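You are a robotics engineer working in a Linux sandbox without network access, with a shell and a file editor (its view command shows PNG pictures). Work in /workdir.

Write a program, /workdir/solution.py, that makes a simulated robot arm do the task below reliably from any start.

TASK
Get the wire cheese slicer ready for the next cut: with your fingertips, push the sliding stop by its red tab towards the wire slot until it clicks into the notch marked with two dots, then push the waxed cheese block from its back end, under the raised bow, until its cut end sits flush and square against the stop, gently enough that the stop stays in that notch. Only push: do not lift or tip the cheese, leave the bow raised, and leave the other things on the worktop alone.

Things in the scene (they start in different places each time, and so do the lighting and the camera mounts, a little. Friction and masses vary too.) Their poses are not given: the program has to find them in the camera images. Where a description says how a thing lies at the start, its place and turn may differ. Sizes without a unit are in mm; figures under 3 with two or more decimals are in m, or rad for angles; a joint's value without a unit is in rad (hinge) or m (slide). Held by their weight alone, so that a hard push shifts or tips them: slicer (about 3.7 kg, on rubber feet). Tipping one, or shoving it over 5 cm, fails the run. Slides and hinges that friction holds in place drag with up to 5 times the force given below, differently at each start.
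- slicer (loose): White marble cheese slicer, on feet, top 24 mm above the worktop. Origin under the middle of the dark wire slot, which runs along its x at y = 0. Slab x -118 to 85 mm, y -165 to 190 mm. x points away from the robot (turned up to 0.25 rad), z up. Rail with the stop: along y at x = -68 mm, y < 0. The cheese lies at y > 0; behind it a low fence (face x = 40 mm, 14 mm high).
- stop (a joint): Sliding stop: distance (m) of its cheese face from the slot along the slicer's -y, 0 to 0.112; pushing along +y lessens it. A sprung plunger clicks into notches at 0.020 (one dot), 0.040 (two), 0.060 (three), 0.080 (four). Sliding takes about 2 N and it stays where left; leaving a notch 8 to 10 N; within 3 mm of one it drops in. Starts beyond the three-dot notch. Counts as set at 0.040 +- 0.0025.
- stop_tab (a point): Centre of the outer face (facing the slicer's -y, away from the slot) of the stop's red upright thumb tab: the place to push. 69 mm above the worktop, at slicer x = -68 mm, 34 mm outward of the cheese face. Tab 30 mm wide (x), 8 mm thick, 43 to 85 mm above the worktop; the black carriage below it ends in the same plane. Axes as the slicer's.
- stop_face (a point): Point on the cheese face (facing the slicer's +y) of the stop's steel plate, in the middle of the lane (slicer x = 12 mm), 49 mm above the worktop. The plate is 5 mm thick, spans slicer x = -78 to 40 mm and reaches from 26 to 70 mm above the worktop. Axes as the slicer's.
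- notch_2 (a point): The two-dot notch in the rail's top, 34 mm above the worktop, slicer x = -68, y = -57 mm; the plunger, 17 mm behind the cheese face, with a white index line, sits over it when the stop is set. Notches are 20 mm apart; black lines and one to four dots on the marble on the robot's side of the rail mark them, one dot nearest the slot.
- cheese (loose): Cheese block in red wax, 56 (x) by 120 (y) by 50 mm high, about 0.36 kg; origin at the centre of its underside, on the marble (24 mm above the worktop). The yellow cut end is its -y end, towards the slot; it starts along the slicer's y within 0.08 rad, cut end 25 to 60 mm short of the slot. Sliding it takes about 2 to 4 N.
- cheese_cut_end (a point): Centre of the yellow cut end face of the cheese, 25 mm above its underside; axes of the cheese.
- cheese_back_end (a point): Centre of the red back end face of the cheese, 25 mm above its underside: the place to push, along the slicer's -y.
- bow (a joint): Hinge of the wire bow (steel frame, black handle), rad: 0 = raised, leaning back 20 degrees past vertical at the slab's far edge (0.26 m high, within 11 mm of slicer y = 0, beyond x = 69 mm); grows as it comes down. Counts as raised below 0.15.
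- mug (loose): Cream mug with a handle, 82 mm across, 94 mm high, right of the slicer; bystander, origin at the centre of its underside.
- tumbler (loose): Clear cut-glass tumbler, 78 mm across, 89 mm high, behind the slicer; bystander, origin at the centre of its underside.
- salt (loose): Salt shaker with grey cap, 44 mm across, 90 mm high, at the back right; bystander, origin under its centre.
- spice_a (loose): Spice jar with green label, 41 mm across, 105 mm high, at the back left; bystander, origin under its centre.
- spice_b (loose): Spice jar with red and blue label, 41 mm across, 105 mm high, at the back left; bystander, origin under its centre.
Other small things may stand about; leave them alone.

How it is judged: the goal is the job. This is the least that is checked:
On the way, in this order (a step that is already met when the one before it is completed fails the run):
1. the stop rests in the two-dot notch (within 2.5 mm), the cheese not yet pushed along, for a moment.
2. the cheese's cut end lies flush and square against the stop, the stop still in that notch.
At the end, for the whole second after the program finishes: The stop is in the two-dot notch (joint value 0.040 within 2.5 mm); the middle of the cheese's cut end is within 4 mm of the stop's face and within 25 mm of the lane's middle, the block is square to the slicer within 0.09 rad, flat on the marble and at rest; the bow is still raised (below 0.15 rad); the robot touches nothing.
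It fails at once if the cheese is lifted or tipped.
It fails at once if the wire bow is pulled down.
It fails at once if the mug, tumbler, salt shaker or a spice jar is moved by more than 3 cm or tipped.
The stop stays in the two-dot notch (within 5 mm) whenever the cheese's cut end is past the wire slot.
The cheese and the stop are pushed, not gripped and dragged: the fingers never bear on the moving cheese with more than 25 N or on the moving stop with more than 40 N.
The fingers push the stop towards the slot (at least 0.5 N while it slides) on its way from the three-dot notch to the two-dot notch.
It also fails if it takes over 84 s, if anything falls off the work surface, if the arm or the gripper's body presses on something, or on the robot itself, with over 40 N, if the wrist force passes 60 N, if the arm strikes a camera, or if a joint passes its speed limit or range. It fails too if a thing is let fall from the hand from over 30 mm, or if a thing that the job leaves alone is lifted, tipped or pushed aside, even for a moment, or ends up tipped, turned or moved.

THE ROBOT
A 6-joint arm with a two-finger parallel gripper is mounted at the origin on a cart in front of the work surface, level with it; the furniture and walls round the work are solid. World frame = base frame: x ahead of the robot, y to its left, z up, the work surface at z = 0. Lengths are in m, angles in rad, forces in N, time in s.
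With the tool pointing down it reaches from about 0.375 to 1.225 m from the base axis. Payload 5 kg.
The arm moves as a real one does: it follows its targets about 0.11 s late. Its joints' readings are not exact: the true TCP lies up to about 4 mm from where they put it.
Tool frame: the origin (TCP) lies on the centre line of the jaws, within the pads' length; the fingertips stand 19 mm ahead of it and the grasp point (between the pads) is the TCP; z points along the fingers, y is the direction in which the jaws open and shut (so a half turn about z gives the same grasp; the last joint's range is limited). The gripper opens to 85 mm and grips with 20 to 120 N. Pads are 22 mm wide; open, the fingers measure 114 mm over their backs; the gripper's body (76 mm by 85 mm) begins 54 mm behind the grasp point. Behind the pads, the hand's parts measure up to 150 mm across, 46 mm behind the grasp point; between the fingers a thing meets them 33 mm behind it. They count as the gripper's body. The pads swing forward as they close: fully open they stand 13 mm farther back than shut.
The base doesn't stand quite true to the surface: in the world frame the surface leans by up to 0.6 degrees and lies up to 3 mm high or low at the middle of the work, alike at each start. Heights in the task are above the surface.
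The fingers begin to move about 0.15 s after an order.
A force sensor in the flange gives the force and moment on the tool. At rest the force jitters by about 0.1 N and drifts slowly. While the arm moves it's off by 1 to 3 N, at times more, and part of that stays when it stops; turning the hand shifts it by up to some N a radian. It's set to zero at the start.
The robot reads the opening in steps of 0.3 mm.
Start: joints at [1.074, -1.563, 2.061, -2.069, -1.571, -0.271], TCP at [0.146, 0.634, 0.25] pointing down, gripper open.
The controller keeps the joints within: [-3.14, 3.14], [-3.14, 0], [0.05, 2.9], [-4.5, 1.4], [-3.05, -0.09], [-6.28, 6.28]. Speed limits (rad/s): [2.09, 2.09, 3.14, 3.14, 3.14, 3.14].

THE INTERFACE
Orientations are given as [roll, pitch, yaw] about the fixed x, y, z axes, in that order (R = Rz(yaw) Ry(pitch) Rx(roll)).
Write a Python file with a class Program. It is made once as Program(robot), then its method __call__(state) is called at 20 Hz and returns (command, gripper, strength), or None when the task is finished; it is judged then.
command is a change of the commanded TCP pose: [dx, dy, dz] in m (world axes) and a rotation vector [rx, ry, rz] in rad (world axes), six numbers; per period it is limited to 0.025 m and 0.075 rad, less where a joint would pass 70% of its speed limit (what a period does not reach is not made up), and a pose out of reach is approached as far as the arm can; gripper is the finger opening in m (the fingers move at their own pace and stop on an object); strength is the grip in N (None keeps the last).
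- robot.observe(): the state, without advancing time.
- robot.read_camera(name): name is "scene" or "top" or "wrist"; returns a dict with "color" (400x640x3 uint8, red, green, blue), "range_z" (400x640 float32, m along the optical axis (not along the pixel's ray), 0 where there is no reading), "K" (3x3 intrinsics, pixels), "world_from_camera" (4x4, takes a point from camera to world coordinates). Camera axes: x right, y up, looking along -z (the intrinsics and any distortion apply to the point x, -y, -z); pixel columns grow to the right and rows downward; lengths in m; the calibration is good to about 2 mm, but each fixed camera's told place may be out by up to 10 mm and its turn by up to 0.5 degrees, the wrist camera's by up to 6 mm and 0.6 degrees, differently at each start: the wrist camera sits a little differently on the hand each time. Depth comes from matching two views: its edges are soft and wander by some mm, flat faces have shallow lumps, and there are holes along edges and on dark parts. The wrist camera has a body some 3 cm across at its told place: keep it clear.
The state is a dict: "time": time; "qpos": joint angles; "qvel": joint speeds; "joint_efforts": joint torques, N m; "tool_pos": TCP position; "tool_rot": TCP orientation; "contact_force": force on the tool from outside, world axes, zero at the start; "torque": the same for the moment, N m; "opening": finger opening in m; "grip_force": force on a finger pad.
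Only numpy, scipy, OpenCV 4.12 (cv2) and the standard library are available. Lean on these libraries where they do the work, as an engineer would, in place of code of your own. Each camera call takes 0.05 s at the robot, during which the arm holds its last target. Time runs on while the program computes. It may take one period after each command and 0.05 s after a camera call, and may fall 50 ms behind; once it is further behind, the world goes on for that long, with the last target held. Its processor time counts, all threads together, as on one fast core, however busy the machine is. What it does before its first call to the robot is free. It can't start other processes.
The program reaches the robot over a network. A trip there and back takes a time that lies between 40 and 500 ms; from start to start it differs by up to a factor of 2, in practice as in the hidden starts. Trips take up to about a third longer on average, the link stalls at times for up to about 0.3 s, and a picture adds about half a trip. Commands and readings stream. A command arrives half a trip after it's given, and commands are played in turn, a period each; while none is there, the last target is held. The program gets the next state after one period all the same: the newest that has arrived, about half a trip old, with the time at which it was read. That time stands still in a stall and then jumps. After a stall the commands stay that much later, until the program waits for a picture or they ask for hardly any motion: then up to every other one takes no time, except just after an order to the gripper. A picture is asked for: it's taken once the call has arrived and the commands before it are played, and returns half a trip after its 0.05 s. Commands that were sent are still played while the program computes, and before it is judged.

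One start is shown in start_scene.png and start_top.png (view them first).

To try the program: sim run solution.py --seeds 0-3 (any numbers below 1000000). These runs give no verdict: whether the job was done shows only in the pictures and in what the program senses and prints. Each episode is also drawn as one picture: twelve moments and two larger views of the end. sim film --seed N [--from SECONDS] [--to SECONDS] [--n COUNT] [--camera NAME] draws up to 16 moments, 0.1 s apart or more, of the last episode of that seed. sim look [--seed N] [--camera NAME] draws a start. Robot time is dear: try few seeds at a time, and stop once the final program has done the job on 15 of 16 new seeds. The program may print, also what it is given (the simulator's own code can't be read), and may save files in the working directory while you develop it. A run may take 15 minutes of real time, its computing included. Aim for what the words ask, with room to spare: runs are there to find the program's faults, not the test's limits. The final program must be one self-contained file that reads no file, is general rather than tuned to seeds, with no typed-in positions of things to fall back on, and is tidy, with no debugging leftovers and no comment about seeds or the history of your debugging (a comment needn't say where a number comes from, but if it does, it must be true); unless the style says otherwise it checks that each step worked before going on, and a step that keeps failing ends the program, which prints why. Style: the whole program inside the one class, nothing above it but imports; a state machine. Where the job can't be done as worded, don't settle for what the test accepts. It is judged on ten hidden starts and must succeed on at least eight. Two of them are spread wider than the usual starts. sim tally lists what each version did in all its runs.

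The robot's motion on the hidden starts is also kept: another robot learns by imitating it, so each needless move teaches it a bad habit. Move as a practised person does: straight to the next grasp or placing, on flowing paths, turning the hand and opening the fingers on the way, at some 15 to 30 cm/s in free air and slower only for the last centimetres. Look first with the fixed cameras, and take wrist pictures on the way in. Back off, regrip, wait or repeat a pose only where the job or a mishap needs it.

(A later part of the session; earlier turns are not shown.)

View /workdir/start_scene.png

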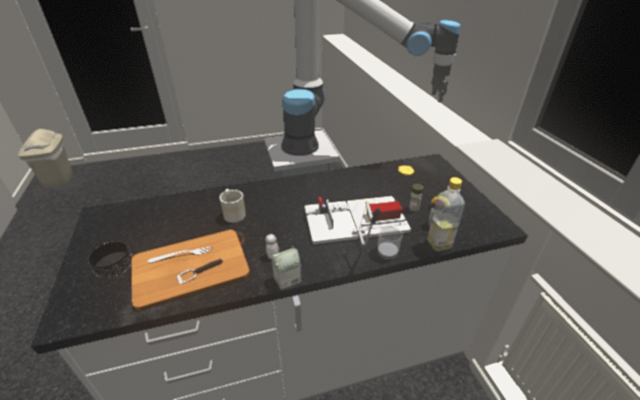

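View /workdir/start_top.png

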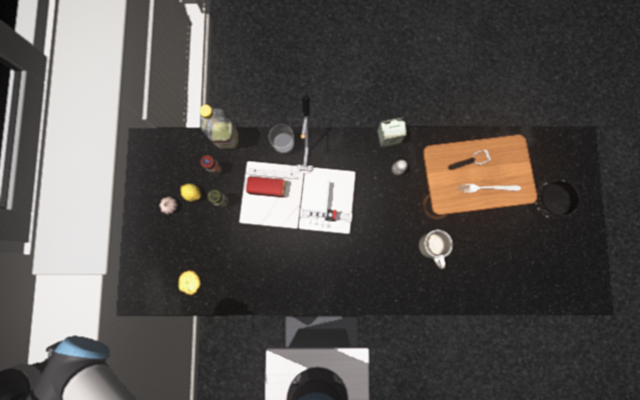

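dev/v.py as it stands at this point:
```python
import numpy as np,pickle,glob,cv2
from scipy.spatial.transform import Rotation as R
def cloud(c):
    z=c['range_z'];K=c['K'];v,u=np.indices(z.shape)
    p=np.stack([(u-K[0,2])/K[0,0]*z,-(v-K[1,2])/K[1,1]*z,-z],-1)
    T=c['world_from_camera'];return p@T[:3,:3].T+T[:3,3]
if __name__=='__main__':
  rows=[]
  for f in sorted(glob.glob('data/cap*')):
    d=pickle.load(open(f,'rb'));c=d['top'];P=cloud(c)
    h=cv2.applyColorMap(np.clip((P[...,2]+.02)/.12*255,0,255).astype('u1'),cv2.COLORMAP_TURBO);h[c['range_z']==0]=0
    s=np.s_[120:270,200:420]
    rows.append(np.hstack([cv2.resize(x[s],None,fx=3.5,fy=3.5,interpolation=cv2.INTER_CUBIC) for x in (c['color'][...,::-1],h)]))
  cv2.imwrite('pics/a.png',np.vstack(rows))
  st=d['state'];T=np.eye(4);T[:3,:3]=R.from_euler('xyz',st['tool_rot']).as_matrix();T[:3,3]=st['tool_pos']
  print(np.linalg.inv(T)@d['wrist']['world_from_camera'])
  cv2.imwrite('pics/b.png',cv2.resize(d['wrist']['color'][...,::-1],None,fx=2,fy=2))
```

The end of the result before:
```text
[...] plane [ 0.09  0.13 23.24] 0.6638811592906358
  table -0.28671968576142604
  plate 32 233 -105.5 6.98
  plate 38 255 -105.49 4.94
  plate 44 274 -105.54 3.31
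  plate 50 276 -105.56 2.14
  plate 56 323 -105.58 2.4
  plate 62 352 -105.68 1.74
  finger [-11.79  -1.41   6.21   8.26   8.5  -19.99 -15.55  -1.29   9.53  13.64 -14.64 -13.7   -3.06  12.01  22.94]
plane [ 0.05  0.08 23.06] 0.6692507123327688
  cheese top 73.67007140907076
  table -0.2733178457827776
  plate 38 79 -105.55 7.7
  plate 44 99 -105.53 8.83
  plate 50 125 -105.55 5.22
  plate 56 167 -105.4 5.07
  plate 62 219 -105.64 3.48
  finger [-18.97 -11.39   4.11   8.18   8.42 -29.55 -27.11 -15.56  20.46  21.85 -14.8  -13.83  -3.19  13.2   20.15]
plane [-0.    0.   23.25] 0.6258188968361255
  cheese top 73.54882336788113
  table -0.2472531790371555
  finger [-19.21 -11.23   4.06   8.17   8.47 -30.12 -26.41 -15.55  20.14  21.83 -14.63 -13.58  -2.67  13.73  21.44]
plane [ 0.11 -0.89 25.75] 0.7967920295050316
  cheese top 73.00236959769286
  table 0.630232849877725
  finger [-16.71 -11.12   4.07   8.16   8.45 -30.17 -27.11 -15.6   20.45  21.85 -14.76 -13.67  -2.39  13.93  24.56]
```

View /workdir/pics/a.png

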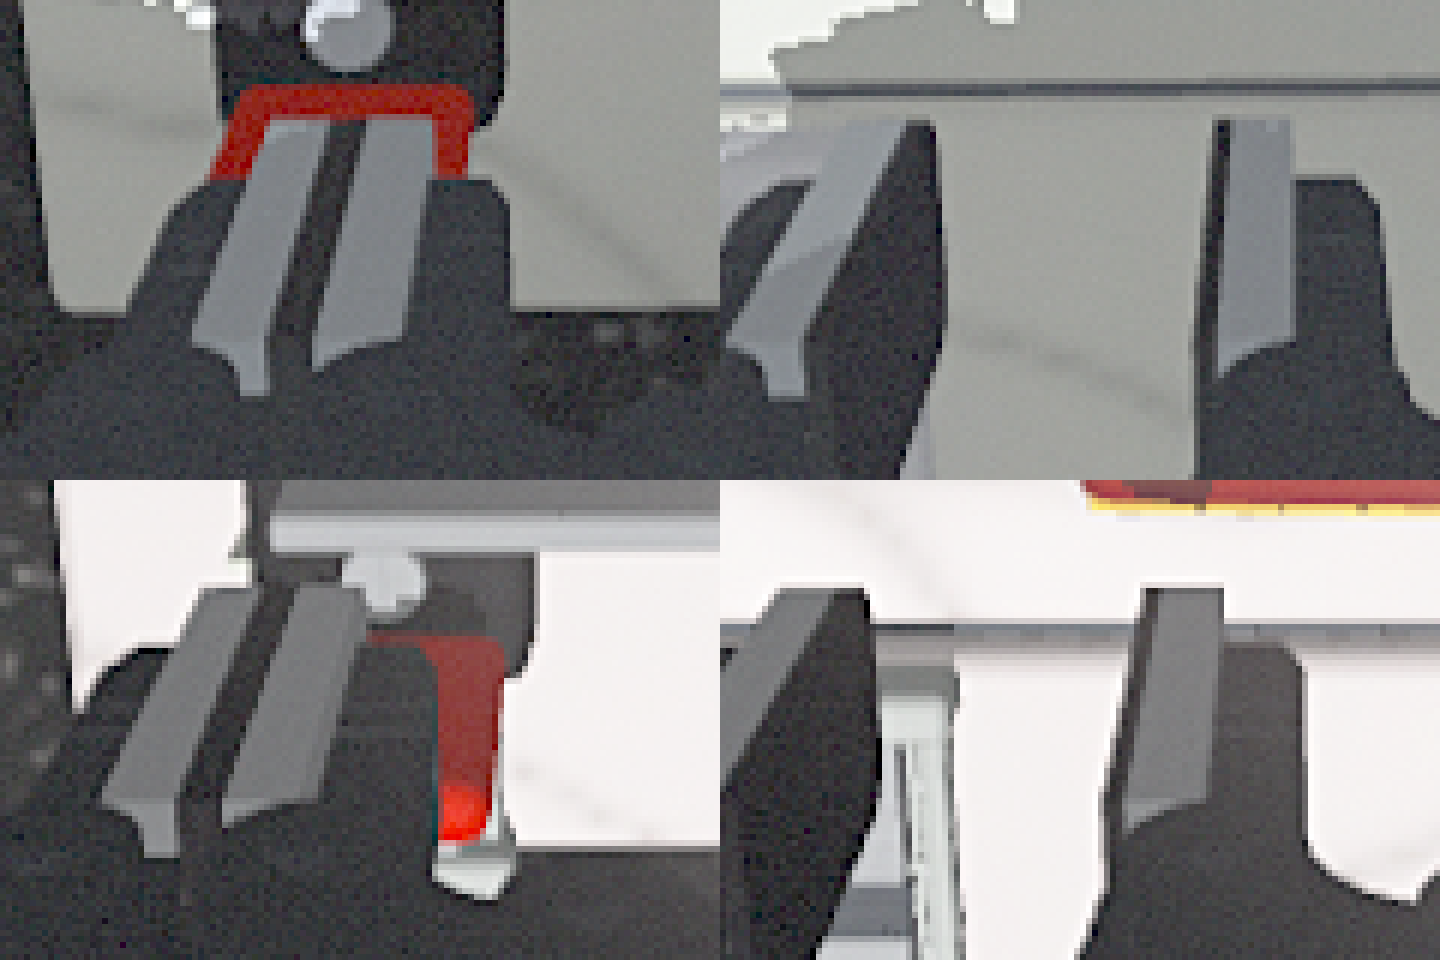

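```bash
cd /workdir; cat > dev/v4.py <<'E'
import pickle,glob,sys;from v import *
f=sorted(glob.glob('data/e1*'));ims=[];orth=[]
for j,g in enumerate(f):
  o,a,sh=pickle.load(open(g,'rb'));Rz=R.from_euler('z',a).as_matrix()
  c=sh[1];st=c['st'];T=(cloud(c)-st['tool_pos'])@R.from_euler('xyz',st['tool_rot']).as_matrix()*1000
  k=(c['range_z']>0)&(abs(T[...,0])<35)&(abs(T[...,1])<35)&(T[...,2]>-40)&(T[...,2]<30)
  for ax in (0,1):
    im=np.full((420,420,3),255,'u1')
    for t in range(0,420,60): im[t]=im[:,t]=(200,200,255)
    for p,col in zip(T[k],c['color'][k]): cv2.circle(im,(int(p[ax]*6+180),int(p[2]*6+240)),1,(0,0,0) if col.max()<55 else (0,160,0),-1)
    ims.append(im)
  c=sh[2];yy,xx=np.mgrid[30:-190:-.25,-140:70:.25]/1000
  Pw=np.stack([xx,yy,0*xx+.0235],-1)@Rz.T+o;Tc=c['world_from_camera'];q=(Pw-Tc[:3,3])@Tc[:3,:3];K=c['K']
  orth.append(cv2.remap(c['color'][...,::-1].copy(),(K[0,2]+K[0,0]*q[...,0]/-q[...,2]).astype('f4'),(K[1,2]+K[1,1]*q[...,1]/q[...,2]).astype('f4'),cv2.INTER_CUBIC))
cv2.imwrite('pics/a.png',np.vstack([np.hstack(ims),np.hstack(orth)]))
E
python3 dev/v4.py
```

View /workdir/pics/a.png

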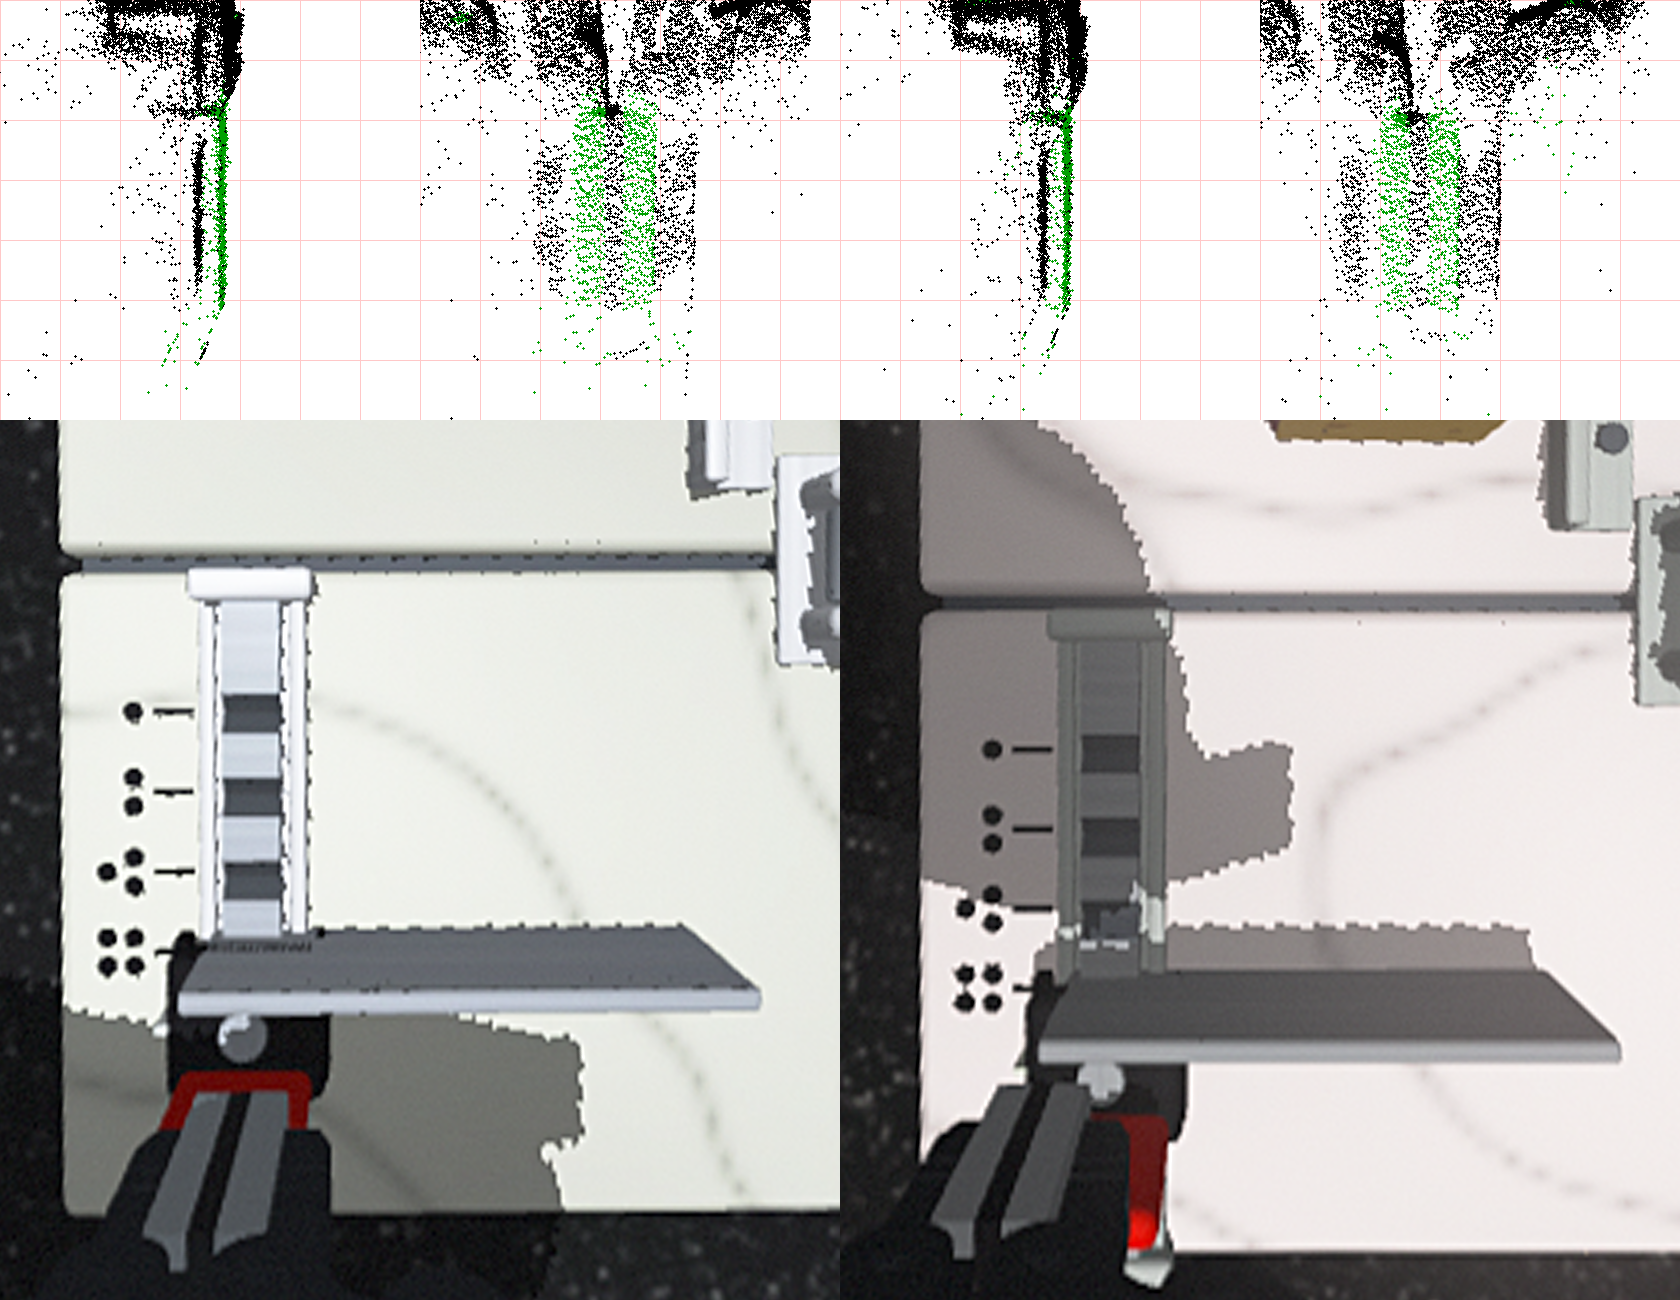

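```bash
cd /workdir; cat > solution.py <<'E'
import cv2
import numpy as np
from scipy.ndimage import gaussian_filter1d
from scipy.spatial.transform import Rotation


class Program:
    """Sets the slicer's stop in the two-dot notch and pushes the cheese against it.

    A state machine: each state is a generator that yields one motion command
    per period and returns the name of the next state. The hand points down
    with its x along the slicer's y, so both pushes use the sides of the pads
    and the wrist camera looks along the lane. Unless named otherwise, points
    are in the slicer's frame, in m.
    """

    # Slicer and cheese
    SLAB_X = (-0.118, 0.085)
    SLAB_Y = (-0.165, 0.190)
    MARBLE_Z = 0.024
    RAIL_X = -0.068
    LANE_X = 0.012
    STOP_SET = 0.040
    TAB_BEHIND_FACE = 0.034
    CHEESE_LENGTH = 0.120
    DOT_RADIUS = 0.0023
    DOTS = np.array([(-100, -37),
                     (-100, -53.5), (-100, -60.5),
                     (-100, -73.5), (-100, -80.5), (-106.5, -77),
                     (-100, -93.5), (-100, -100.5), (-106.5, -93.5), (-106.5, -100.5)]) / 1000

    # Hand
    PAD_HALF_WIDTH = 0.011
    CHEESE_OPENING = 0.020
    GRIP = 20.0

    # Motion: TCP places and heights, speeds, forces
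    PERIOD = 0.05
    LOOK_FROM = (-0.085, -0.020, 0.210)
    TAB_PUSH_Z = 0.079
    CHEESE_PUSH_Z = 0.064
    CROSSING_Z = 0.130
    FREE_SPEED = 0.28
    NEAR_SPEED = 0.12
    PUSH_SPEED = 0.04
    ACCELERATION = 0.6
    FORCE_LIMIT = 35.0
    TRIES = 3

    class Failure(Exception):
        """A step cannot be completed."""

    def __init__(self, robot):
        self.robot = robot
        self.state = robot.observe()
        self.target = np.array(self.state["tool_pos"], float)  # commanded TCP, world
        self.target_rot = Rotation.from_euler("xyz", self.state["tool_rot"])
        self.opening = self.state["opening"]
        self.origin = np.zeros(3)  # the slicer's frame in the world
        self.axes = np.eye(3)
        self.camera_shift = np.zeros(3)  # error of the wrist camera's told place, tool axes
        self.stop = None
        self.cheese_back = None
        self.states = {
            "survey": self.survey,
            "inspect": self.inspect,
            "push_stop": self.push_stop,
            "seat_stop": self.seat_stop,
            "push_cheese": self.push_cheese,
            "seat_cheese": self.seat_cheese,
            "withdraw": self.withdraw,
        }
        self.machine = self.run()

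    def __call__(self, state):
        self.state = state
        command = next(self.machine, None)
        return None if command is None else (command, self.opening, self.GRIP)

    def run(self):
        name = "survey"
        try:
            while name != "done":
                name = yield from self.states[name]()
        except self.Failure as reason:
            print(f"Gave up in state '{name}': {reason}")

    # ------------------------------------------------------------------ states

    def survey(self):
        """Find the slicer roughly with the top camera."""
        yield from self.retry(lambda: self.find_slab(self.robot.read_camera("top")))
        return "inspect"

    def inspect(self):
        """Come in along the rail, shutting the fingers, and measure everything on the way."""
        self.opening = 0.0
        x, y, z = self.LOOK_FROM
        yield from self.move([(x, y + 0.30, z + 0.03), (x, y, z)], [self.FREE_SPEED] * 2, blend=0.25)

        def measure():
            shot = self.wrist_shot()
            self.calibrate_on_pads(shot)
            self.register(shot, search=0.035)
            self.stop = self.measure_stop(shot)
            self.cheese_back = self.locate_cheese(shot)

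        yield from self.retry(measure)
        print('look', self.stop, self.cheese_back, self.camera_shift)
        return "push_stop"

    def push_stop(self):
        """Drop in behind the tab and push the stop to just short of its notch."""
        x, z = self.RAIL_X, self.TAB_PUSH_Z
        touch = self.tab_touch_y(self.stop)
        yield from self.move(
            [(x, touch - 0.018, self.CROSSING_Z + 0.015), (x, touch - 0.018, z), (x, touch - 0.004, z),
             (x, self.tab_touch_y(self.STOP_SET + 0.007), z)],
            [self.FREE_SPEED, self.NEAR_SPEED, self.PUSH_SPEED, self.PUSH_SPEED], blend=0.04)
        return "seat_stop"

    def seat_stop(self):
        """With the pads on the tab, measure what is left and push that far."""
        def measure():
            shot = self.wrist_shot()
            self.register(shot, search=0.012)
            self.stop = self.measure_stop(shot)

        for _ in range(self.TRIES + 1):
            yield from self.retry(measure)
            left = self.stop - self.STOP_SET
            print('stop', self.state['time'], self.stop, self.here(), self.here()[1] - self.tab_touch_y(self.stop))
            if abs(left) < 0.001:
                return "push_cheese"
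            if left < 0:
                raise self.Failure(f"the stop is {-left * 1000:.1f} mm past the two-dot notch")
            yield from self.move([self.here() + (0, left, 0)], [0.015])
        raise self.Failure("the stop does not go into the two-dot notch")

    def push_cheese(self):
        """Cross over to the cheese's back end and push it to just short of the stop."""
        self.opening = self.CHEESE_OPENING
        x0, y0, z0 = self.here()
        x, z = self.cheese_back[0], self.CHEESE_PUSH_Z
        touch = self.cheese_back[1] + self.PAD_HALF_WIDTH
        yield from self.move(
            [(x0, y0 - 0.008, z0 + 0.004), (x0, y0 - 0.008, self.CROSSING_Z),
             (x, touch + 0.016, self.CROSSING_Z), (x, touch + 0.016, z), (x, touch + 0.004, z),
             (x, self.flush_y() + 0.004, z)],
            [self.NEAR_SPEED, self.FREE_SPEED, self.FREE_SPEED, self.NEAR_SPEED, self.PUSH_SPEED, self.PUSH_SPEED],
            blend=0.03)
        return "seat_cheese"

    def seat_cheese(self):
        print('flush', self.state['time'], self.flush_y())
        yield from self.move([self.here() + (0, -0.0055, 0)], [0.002])
        yield from self.hold(4)
        print(self.measure_cheese_back(self.wrist_shot()))
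        return "withdraw"

    def withdraw(self):
        x, y, z = self.here()
        yield from self.move([(x, y + 0.012, z + 0.004), (x, y + 0.012, self.CROSSING_Z)],
                             [self.NEAR_SPEED, self.FREE_SPEED], blend=0.02)
        return "done"

    def retry(self, measure):
        """Let the arm settle and take a measurement, again if it fails."""
        for attempt in range(self.TRIES):
            if self.stop is not None or self.opening == 0.0:
                yield from self.hold(3)
            try:
                return measure()
            except self.Failure:
                if attempt == self.TRIES - 1:
                    raise

    # ------------------------------------------------------------------ motion

    def here(self):
        return (self.target - self.origin) @ self.axes

    def tab_touch_y(self, stop):
        """TCP y at which the pads touch the tab with the stop at the given value."""
        return -stop - self.TAB_BEHIND_FACE - self.PAD_HALF_WIDTH

    def flush_y(self):
        """TCP y at which the pushed cheese should meet the stop."""
        return -self.STOP_SET + self.CHEESE_LENGTH + self.PAD_HALF_WIDTH

    def hold(self, periods):
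        for _ in range(periods):
            yield np.zeros(6)

    def step_to(self, point, rot):
        """The command that takes the commanded pose to a point and a world orientation."""
        target = self.origin + self.axes @ point
        command = np.r_[target - self.target, (rot * self.target_rot.inv()).as_rotvec()]
        self.target, self.target_rot = target, rot
        return command

    def move(self, waypoints, speeds, blend=0.0):
        """Flow through the waypoints, one speed per leg, lining the hand up on the first leg."""
        points = np.vstack([self.here(), waypoints])
        path = self.plan(points, speeds, blend)
        yaw = np.arctan2(self.axes[1, 1], self.axes[0, 1])
        start = self.target_rot
        turn = (Rotation.from_euler("xyz", (np.pi, 0, yaw)) * start.inv()).as_rotvec()
        first_leg = max(np.linalg.norm(points[1] - points[0]), 1e-6)
        covered = np.cumsum(np.linalg.norm(np.diff(path, axis=0), axis=1))
        for point, share in zip(path[1:], np.minimum(covered / first_leg, 1)):
            if np.linalg.norm(self.state["contact_force"]) > self.FORCE_LIMIT:
                raise self.Failure("the hand met an unexpected resistance")
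            yield self.step_to(point, Rotation.from_rotvec(turn * share ** 2 * (3 - 2 * share)) * start)

    def plan(self, points, speeds, blend):
        """Round the corners of a polyline and sample it once a period within the speed limits."""
        legs = np.diff(points, axis=0)
        lengths = np.linalg.norm(legs, axis=1)
        t = np.linspace(0, 1, 40, endpoint=False)[:, None]
        curve, limit, start = [], [], points[0]
        for i, speed in enumerate(speeds):
            corner, last = points[i + 1], i == len(speeds) - 1
            cut_in = 0 if last else min(blend / lengths[i], 0.5)
            entry = corner - legs[i] * cut_in
            curve.append(start + t * (entry - start))
            limit.append(np.full(len(t), speed))
            if not last:
                start = corner + legs[i + 1] * min(blend / lengths[i + 1], 0.5)
                curve.append((1 - t) ** 2 * entry + 2 * t * (1 - t) * corner + t ** 2 * start)
                limit.append(np.linspace(speed, speeds[i + 1], len(t)))
        curve, limit = np.vstack(curve + [points[-1]]), np.r_[np.concatenate(limit), speeds[-1]]

        along = np.r_[0, np.cumsum(np.linalg.norm(np.diff(curve, axis=0), axis=1))]
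        s, ds = np.linspace(0, along[-1], 600, retstep=True)
        curve = np.column_stack([np.interp(s, along, c) for c in curve.T])
        bend = np.linalg.norm(gaussian_filter1d(np.gradient(curve, ds, axis=0), 2, axis=0, order=1), axis=1) / ds
        v2 = np.minimum(np.interp(s, along, limit) ** 2, self.ACCELERATION / np.maximum(bend, 1e-6))
        v2[[0, -1]] = 0
        ramp = 2 * self.ACCELERATION * s
        v2 = np.minimum(np.minimum.accumulate(v2 - ramp) + ramp,
                        np.minimum.accumulate((v2 + ramp)[::-1])[::-1] - ramp)
        v = np.sqrt(np.maximum(v2, 0))
        times = np.r_[0, np.cumsum(2 * ds / (v[1:] + v[:-1]))]
        ticks = np.linspace(0, times[-1], int(np.ceil(times[-1] / self.PERIOD)) + 1)
        return np.column_stack([np.interp(ticks, times, c) for c in curve.T])

    # -------------------------------------------------------------- perception

    def wrist_shot(self):
        """A wrist picture with the hand's pose, its camera place corrected."""
        shot = dict(self.robot.read_camera("wrist"))
        state = self.robot.observe()
        shot["tool_pos"] = np.array(state["tool_pos"])
        shot["tool_axes"] = Rotation.from_euler("xyz", state["tool_rot"]).as_matrix()
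        shot["world_from_camera"] = np.array(shot["world_from_camera"])
        shot["world_from_camera"][:3, 3] += shot["tool_axes"] @ self.camera_shift
        return shot

    @staticmethod
    def cloud(shot, origin, axes):
        """The picture's depth readings as points in the given frame."""
        K, pose = shot["K"], shot["world_from_camera"]
        v, u = np.nonzero(shot["range_z"])
        z = shot["range_z"][v, u]
        points = np.column_stack([(u - K[0, 2]) / K[0, 0] * z, (K[1, 2] - v) / K[1, 1] * z, -z])
        return points @ (pose[:3, :3].T @ axes) + (pose[:3, 3] - origin) @ axes

    @staticmethod
    def inside(points, x, y, z):
        low, high = np.transpose([x, y, z])
        return points[np.all((points > low) & (points < high), axis=1)]

    def rectify(self, shot, image, xs, ys, interpolation=cv2.INTER_LINEAR):
        """Resample an image on the marble's plane: columns at xs, rows at ys."""
        K, pose = shot["K"], shot["world_from_camera"]
        grid = np.stack(np.broadcast_arrays(xs[None, :], ys[:, None], self.MARBLE_Z), axis=-1)
        p = grid @ (self.axes.T @ pose[:3, :3]) + (self.origin - pose[:3, 3]) @ pose[:3, :3]
        u, v = K[0, 2] - K[0, 0] * p[..., 0] / p[..., 2], K[1, 2] + K[1, 1] * p[..., 1] / p[..., 2]
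        return cv2.remap(image, u.astype(np.float32), v.astype(np.float32), interpolation)

    @staticmethod
    def fit_linear(inputs, values, tolerance):
        """Fit values = inputs @ slopes + offset, dropping outliers; returns the fit and its inliers."""
        design = np.column_stack([inputs, np.ones(len(values))])
        error = values - np.median(values)
        for width in (8, 4, 2, 1, 1):
            keep = np.abs(error) < width * tolerance
            fit = np.linalg.lstsq(design[keep], values[keep], rcond=None)[0]
            error = values - design @ fit
        return fit, keep

    def level_frame(self, points, height, tolerance):
        """Tilt and raise the frame so that the plane through the points lies at the given height."""
        if len(points) < 500:
            raise self.Failure("too few depth readings to find the surface")
        points = points[::max(1, len(points) // 4000)]
        (slope_x, slope_y, offset), _ = self.fit_linear(points[:, :2], points[:, 2], tolerance)
        self.origin = self.origin + self.axes[:, 2] * (offset - height)
        self.axes = self.axes @ Rotation.from_rotvec((slope_y, -slope_x, 0)).as_matrix()

    def shift_frame(self, x=0.0, y=0.0, yaw=0.0):
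        self.origin = self.origin + self.axes @ (x, y, 0)
        self.axes = self.axes @ Rotation.from_euler("z", yaw).as_matrix()

    def find_slab(self, shot):
        """Set the frame by matching the slab's outline to what is white and at the marble's height."""
        self.origin, self.axes = np.zeros(3), np.eye(3)
        reach_x, reach_y, cell = (0.25, 1.0), (-0.65, 0.65), 0.004
        points = self.cloud(shot, self.origin, self.axes)
        self.level_frame(self.inside(points, reach_x, reach_y, (-0.03, 0.03)), 0.0, 0.004)
        height = np.zeros(shot["range_z"].shape, np.float32)
        height[shot["range_z"] != 0] = self.cloud(shot, self.origin, self.axes)[:, 2]

        xs, ys = np.arange(*reach_x, cell), np.arange(*reach_y, cell)
        height = self.rectify(shot, cv2.medianBlur(height, 3), xs, ys)
        white = self.rectify(shot, shot["color"].min(axis=2), xs, ys)
        level = np.abs(height - self.MARBLE_Z) < 0.013
        if not level.any():
            raise self.Failure("the top camera does not show the slicer")
        marble = (level & (white > 0.4 * np.percentile(white[level], 90))).astype(np.float32)

        half_x, half_y = np.ptp(self.SLAB_X) / 2, np.ptp(self.SLAB_Y) / 2
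        gy, gx = np.mgrid[-60:61, -50:51] * cell
        matches = []
        for yaw in np.arange(-0.5, 0.501, 0.02):
            c, s = np.cos(yaw), np.sin(yaw)
            beyond = np.maximum(np.abs(c * gx + s * gy) - half_x, np.abs(c * gy - s * gx) - half_y)
            template = np.clip(-beyond / cell, -1, 1) * (beyond < 0.02)
            scores = cv2.filter2D(marble, -1, template.astype(np.float32), borderType=cv2.BORDER_CONSTANT)
            _, score, _, (col, row) = cv2.minMaxLoc(scores)
            matches.append((score / template[template > 0].sum(), xs[col], ys[row], yaw))
        score, x, y, yaw = max(matches)
        if score < 0.45:
            raise self.Failure("the top camera does not show the slicer")
        self.shift_frame(x, y, yaw)
        self.shift_frame(-np.mean(self.SLAB_X), -np.mean(self.SLAB_Y))
        self.axes = Rotation.from_euler("z", yaw).as_matrix()

    def calibrate_on_pads(self, shot):
        """Correct the wrist camera's place by where it sees the sides of the shut pads."""
        points = self.cloud(shot, shot["tool_pos"], shot["tool_axes"])
        pads = self.inside(points, (-0.005, 0.025), (-0.02, 0.02), (-0.010, 0.005))
        if len(pads) < 100:
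            raise self.Failure("the wrist camera does not show the pads")
        side = pads[np.abs(pads[:, 0] - np.percentile(pads[:, 0], 80)) < 0.0015]
        shift = np.array([self.PAD_HALF_WIDTH - np.median(side[:, 0]),
                          -np.percentile(side[:, 1], (5, 95)).mean(), 0])
        self.camera_shift = self.camera_shift + shift
        shot["world_from_camera"][:3, 3] += shot["tool_axes"] @ shift

    def register(self, shot, search):
        """Refine the frame: its plane by depth, its place by the dots, its turn by the near edge."""
        points = self.cloud(shot, self.origin, self.axes)
        self.level_frame(self.inside(points, (-0.10, 0.06), (-0.14, 0.16), (0.010, 0.040)), self.MARBLE_Z, 0.001)
        grey = cv2.cvtColor(shot["color"], cv2.COLOR_RGB2GRAY).astype(np.float32)
        self.shift_frame(*self.find_dots(shot, grey, search))
        self.shift_frame(yaw=self.find_edge_turn(shot, grey))
        self.shift_frame(*self.find_dots(shot, grey, 0.008))

    def find_dots(self, shot, grey, search):
        """Offset (x, y) of the notches' dot pattern from where the frame expects it."""
        cell = 0.0005
        low, high = self.DOTS.min(axis=0) - 0.005, self.DOTS.max(axis=0) + 0.005
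        xs, ys = (np.arange(a - search, b + search, cell) for a, b in zip(low, high))
        view = self.rectify(shot, grey, xs, ys)
        ground = cv2.morphologyEx(view, cv2.MORPH_CLOSE, cv2.getStructuringElement(cv2.MORPH_ELLIPSE, (15, 15)))
        darkness = (ground - view) / (ground + 40)

        gx, gy = np.meshgrid(*(np.arange(a, b, cell) for a, b in zip(low, high)))
        nearest = np.min([np.hypot(gx - x, gy - y) for x, y in self.DOTS], axis=0)
        template = np.clip((self.DOT_RADIUS - nearest) / (2 * cell) + 0.5, 0, 1).astype(np.float32)
        scores = cv2.matchTemplate(darkness, template, cv2.TM_CCOEFF_NORMED)
        _, score, _, peak = cv2.minMaxLoc(cv2.resize(scores, None, fx=5, fy=5, interpolation=cv2.INTER_CUBIC))
        self.dbg = score
        if score < 0.6:
            raise self.Failure("the wrist camera does not show the notches' dots")
        return (np.array(peak) - 2) / 5 * cell - search

    def find_edge_turn(self, shot, grey):
        """Turn of the slab's near edge from the frame's y axis."""
        xs, ys = self.SLAB_X[0] + np.arange(-0.012, 0.008, 0.00025), np.arange(-0.11, 0.15, 0.001)
        view = self.rectify(shot, grey, xs, ys)
        rise = gaussian_filter1d(np.log(view + 40), 3, axis=1, order=1)
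        clear = (view.min(axis=1) > 0) & (rise.max(axis=1) > 0.03)
        if clear.sum() >= 50:
            (slope, _), keep = self.fit_linear(ys[clear], xs[rise[clear].argmax(axis=1)], 0.0007)
            if keep.sum() >= 50:
                return -np.arctan(slope)
        raise self.Failure("the wrist camera does not show the slab's edge")

    def measure_stop(self, shot):
        """The stop's distance from the slot, by the depth of its plate's face."""
        points = self.cloud(shot, self.origin, self.axes)
        face = self.inside(points, (-0.048, 0.034), (-0.125, -0.005), (0.034, 0.058))[:, 1]
        if len(face) < 60 or np.median(np.abs(face - np.median(face))) > 0.002:
            raise self.Failure("the wrist camera does not show the stop's plate")
        return -np.median(face)

    def locate_cheese(self, shot):
        """(x, y) of the middle of the cheese's back end, from its cut end and its centre line."""
        points = self.cloud(shot, self.origin, self.axes)
        top = self.inside(points, (-0.055, 0.055), (0.0, 0.20), (0.066, 0.082))
        if len(top) < 800:
            raise self.Failure("the wrist camera does not show the cheese")
        near, far = np.percentile(top[:, 1], (1, 99))
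        ys = np.arange(near + 0.010, far - 0.008, 0.002)
        if len(ys) < 6:
            raise self.Failure("the wrist camera shows too little of the cheese")
        middles = np.array([np.percentile(top[np.abs(top[:, 1] - y) < 0.002, 0], (2, 98)).mean() for y in ys])
        line, _ = self.fit_linear(ys, middles, 0.001)
        cut_end = np.percentile(top[np.abs(top[:, 0] - np.polyval(line, near)) < 0.012, 1], 0.5)
        back = cut_end + self.CHEESE_LENGTH
        return np.array([np.polyval(line, back), back])

    def measure_cheese_back(self, shot):
        """y of the cheese's back end and its turn from square, seen below the fingertips."""
        x, y, _ = self.here()
        y -= self.PAD_HALF_WIDTH
        points = self.cloud(shot, self.origin, self.axes)
        face = self.inside(points, (x - 0.02, x + 0.02), (y - 0.015, y + 0.005), (0.032, 0.064))
        if len(face) < 60:
            raise self.Failure("the wrist camera does not show the cheese's back end")
        (slope, back), _ = self.fit_linear(face[:, 0] - x, face[:, 1], 0.001)
        return back, np.arctan(slope)
E
cat > dev/wrap.txt <<'E'

import pickle as _pk
_Base = Program
class _Rec:
    def __init__(s,r): s.r=r; s.shots=[]
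    def observe(s): return s.r.observe()
    def read_camera(s,n):
        c=s.r.read_camera(n); s.shots.append((n,{k:np.array(v) for k,v in c.items()},s.r.observe())); return c
class Program(_Base):
    def __init__(s,r):
        s.rec=_Rec(r); s.log=[]; super().__init__(s.rec)
    def __call__(s,st):
        out=super().__call__(st)
        s.log.append((st,s.target.copy()))
        if out is None:
            tag='%03d_%03d'%(s.origin[0]*1000,s.origin[1]*1000+500); print('tag',tag)
            _pk.dump(dict(shots=s.rec.shots,log=s.log,origin=s.origin,axes=s.axes,shift=s.camera_shift),open('data/r_%s.pkl'%tag,'wb'))
        return out
E
cat > dev/off.py <<'E'
import sys,pickle,glob,time,numpy as np
sys.path.insert(0,'.');from solution import Program
np.set_printoptions(precision=4,suppress=True)
class Rb:
    def observe(s): return s.st
    def read_camera(s,n): return s.c
for g in sorted(glob.glob('data/e1*')):
    o,a,sh=pickle.load(open(g,'rb'));r=Rb();r.st=sh[1]['st'];p=Program(r)
    t=time.process_time();p.find_slab(sh[0]);print(p.origin,o,a,p.axes[1,0],time.process_time()-t)
    for c in sh[1:3]:
        r.c=c;r.st=c['st'];t=time.process_time();s=p.wrist_shot();p.calibrate_on_pads(s);p.register(s,.035)
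        print(p.camera_shift,p.origin,p.axes[1,0].round(4),p.dbg,p.measure_stop(s),time.process_time()-t)
        try: print(p.locate_cheese(s))
        except Exception as e: print(e)
E
python3 dev/off.py
```

```text
[0.567  0.0579 0.0011] [0.5694 0.0623 0.    ] -0.24744015583365986 -0.23770262642713438 2.3133445330000004
[ 0.004  -0.0025  0.    ] [ 0.5588  0.0635 -0.0007] -0.241 0.9789016246795654 0.08957477793273477 1.211693093
the wrist camera shows too little of the cheese
[ 0.0039 -0.0024  0.    ] [ 0.5597  0.0634 -0.0006] -0.2403 0.9857410192489624 0.08990421552619025 1.314354003
the wrist camera does not show the cheese
[ 0.5768  0.1454 -0.0048] [0.5781 0.1499 0.    ] 0.223937925661279 0.21822962308086996 1.568236301999999
[0.0031 0.0034 0.    ] [ 0.5815  0.1382 -0.0009] 0.2218 0.9707222580909729 0.09000327493204296 0.9795642060000009
[-0.0045  0.1601]
[0.0031 0.0035 0.    ] [ 0.5821  0.1383 -0.0008] 0.2215 0.9633274078369141 0.09010297527944389 0.984628592
the wrist camera shows too little of the cheese
```

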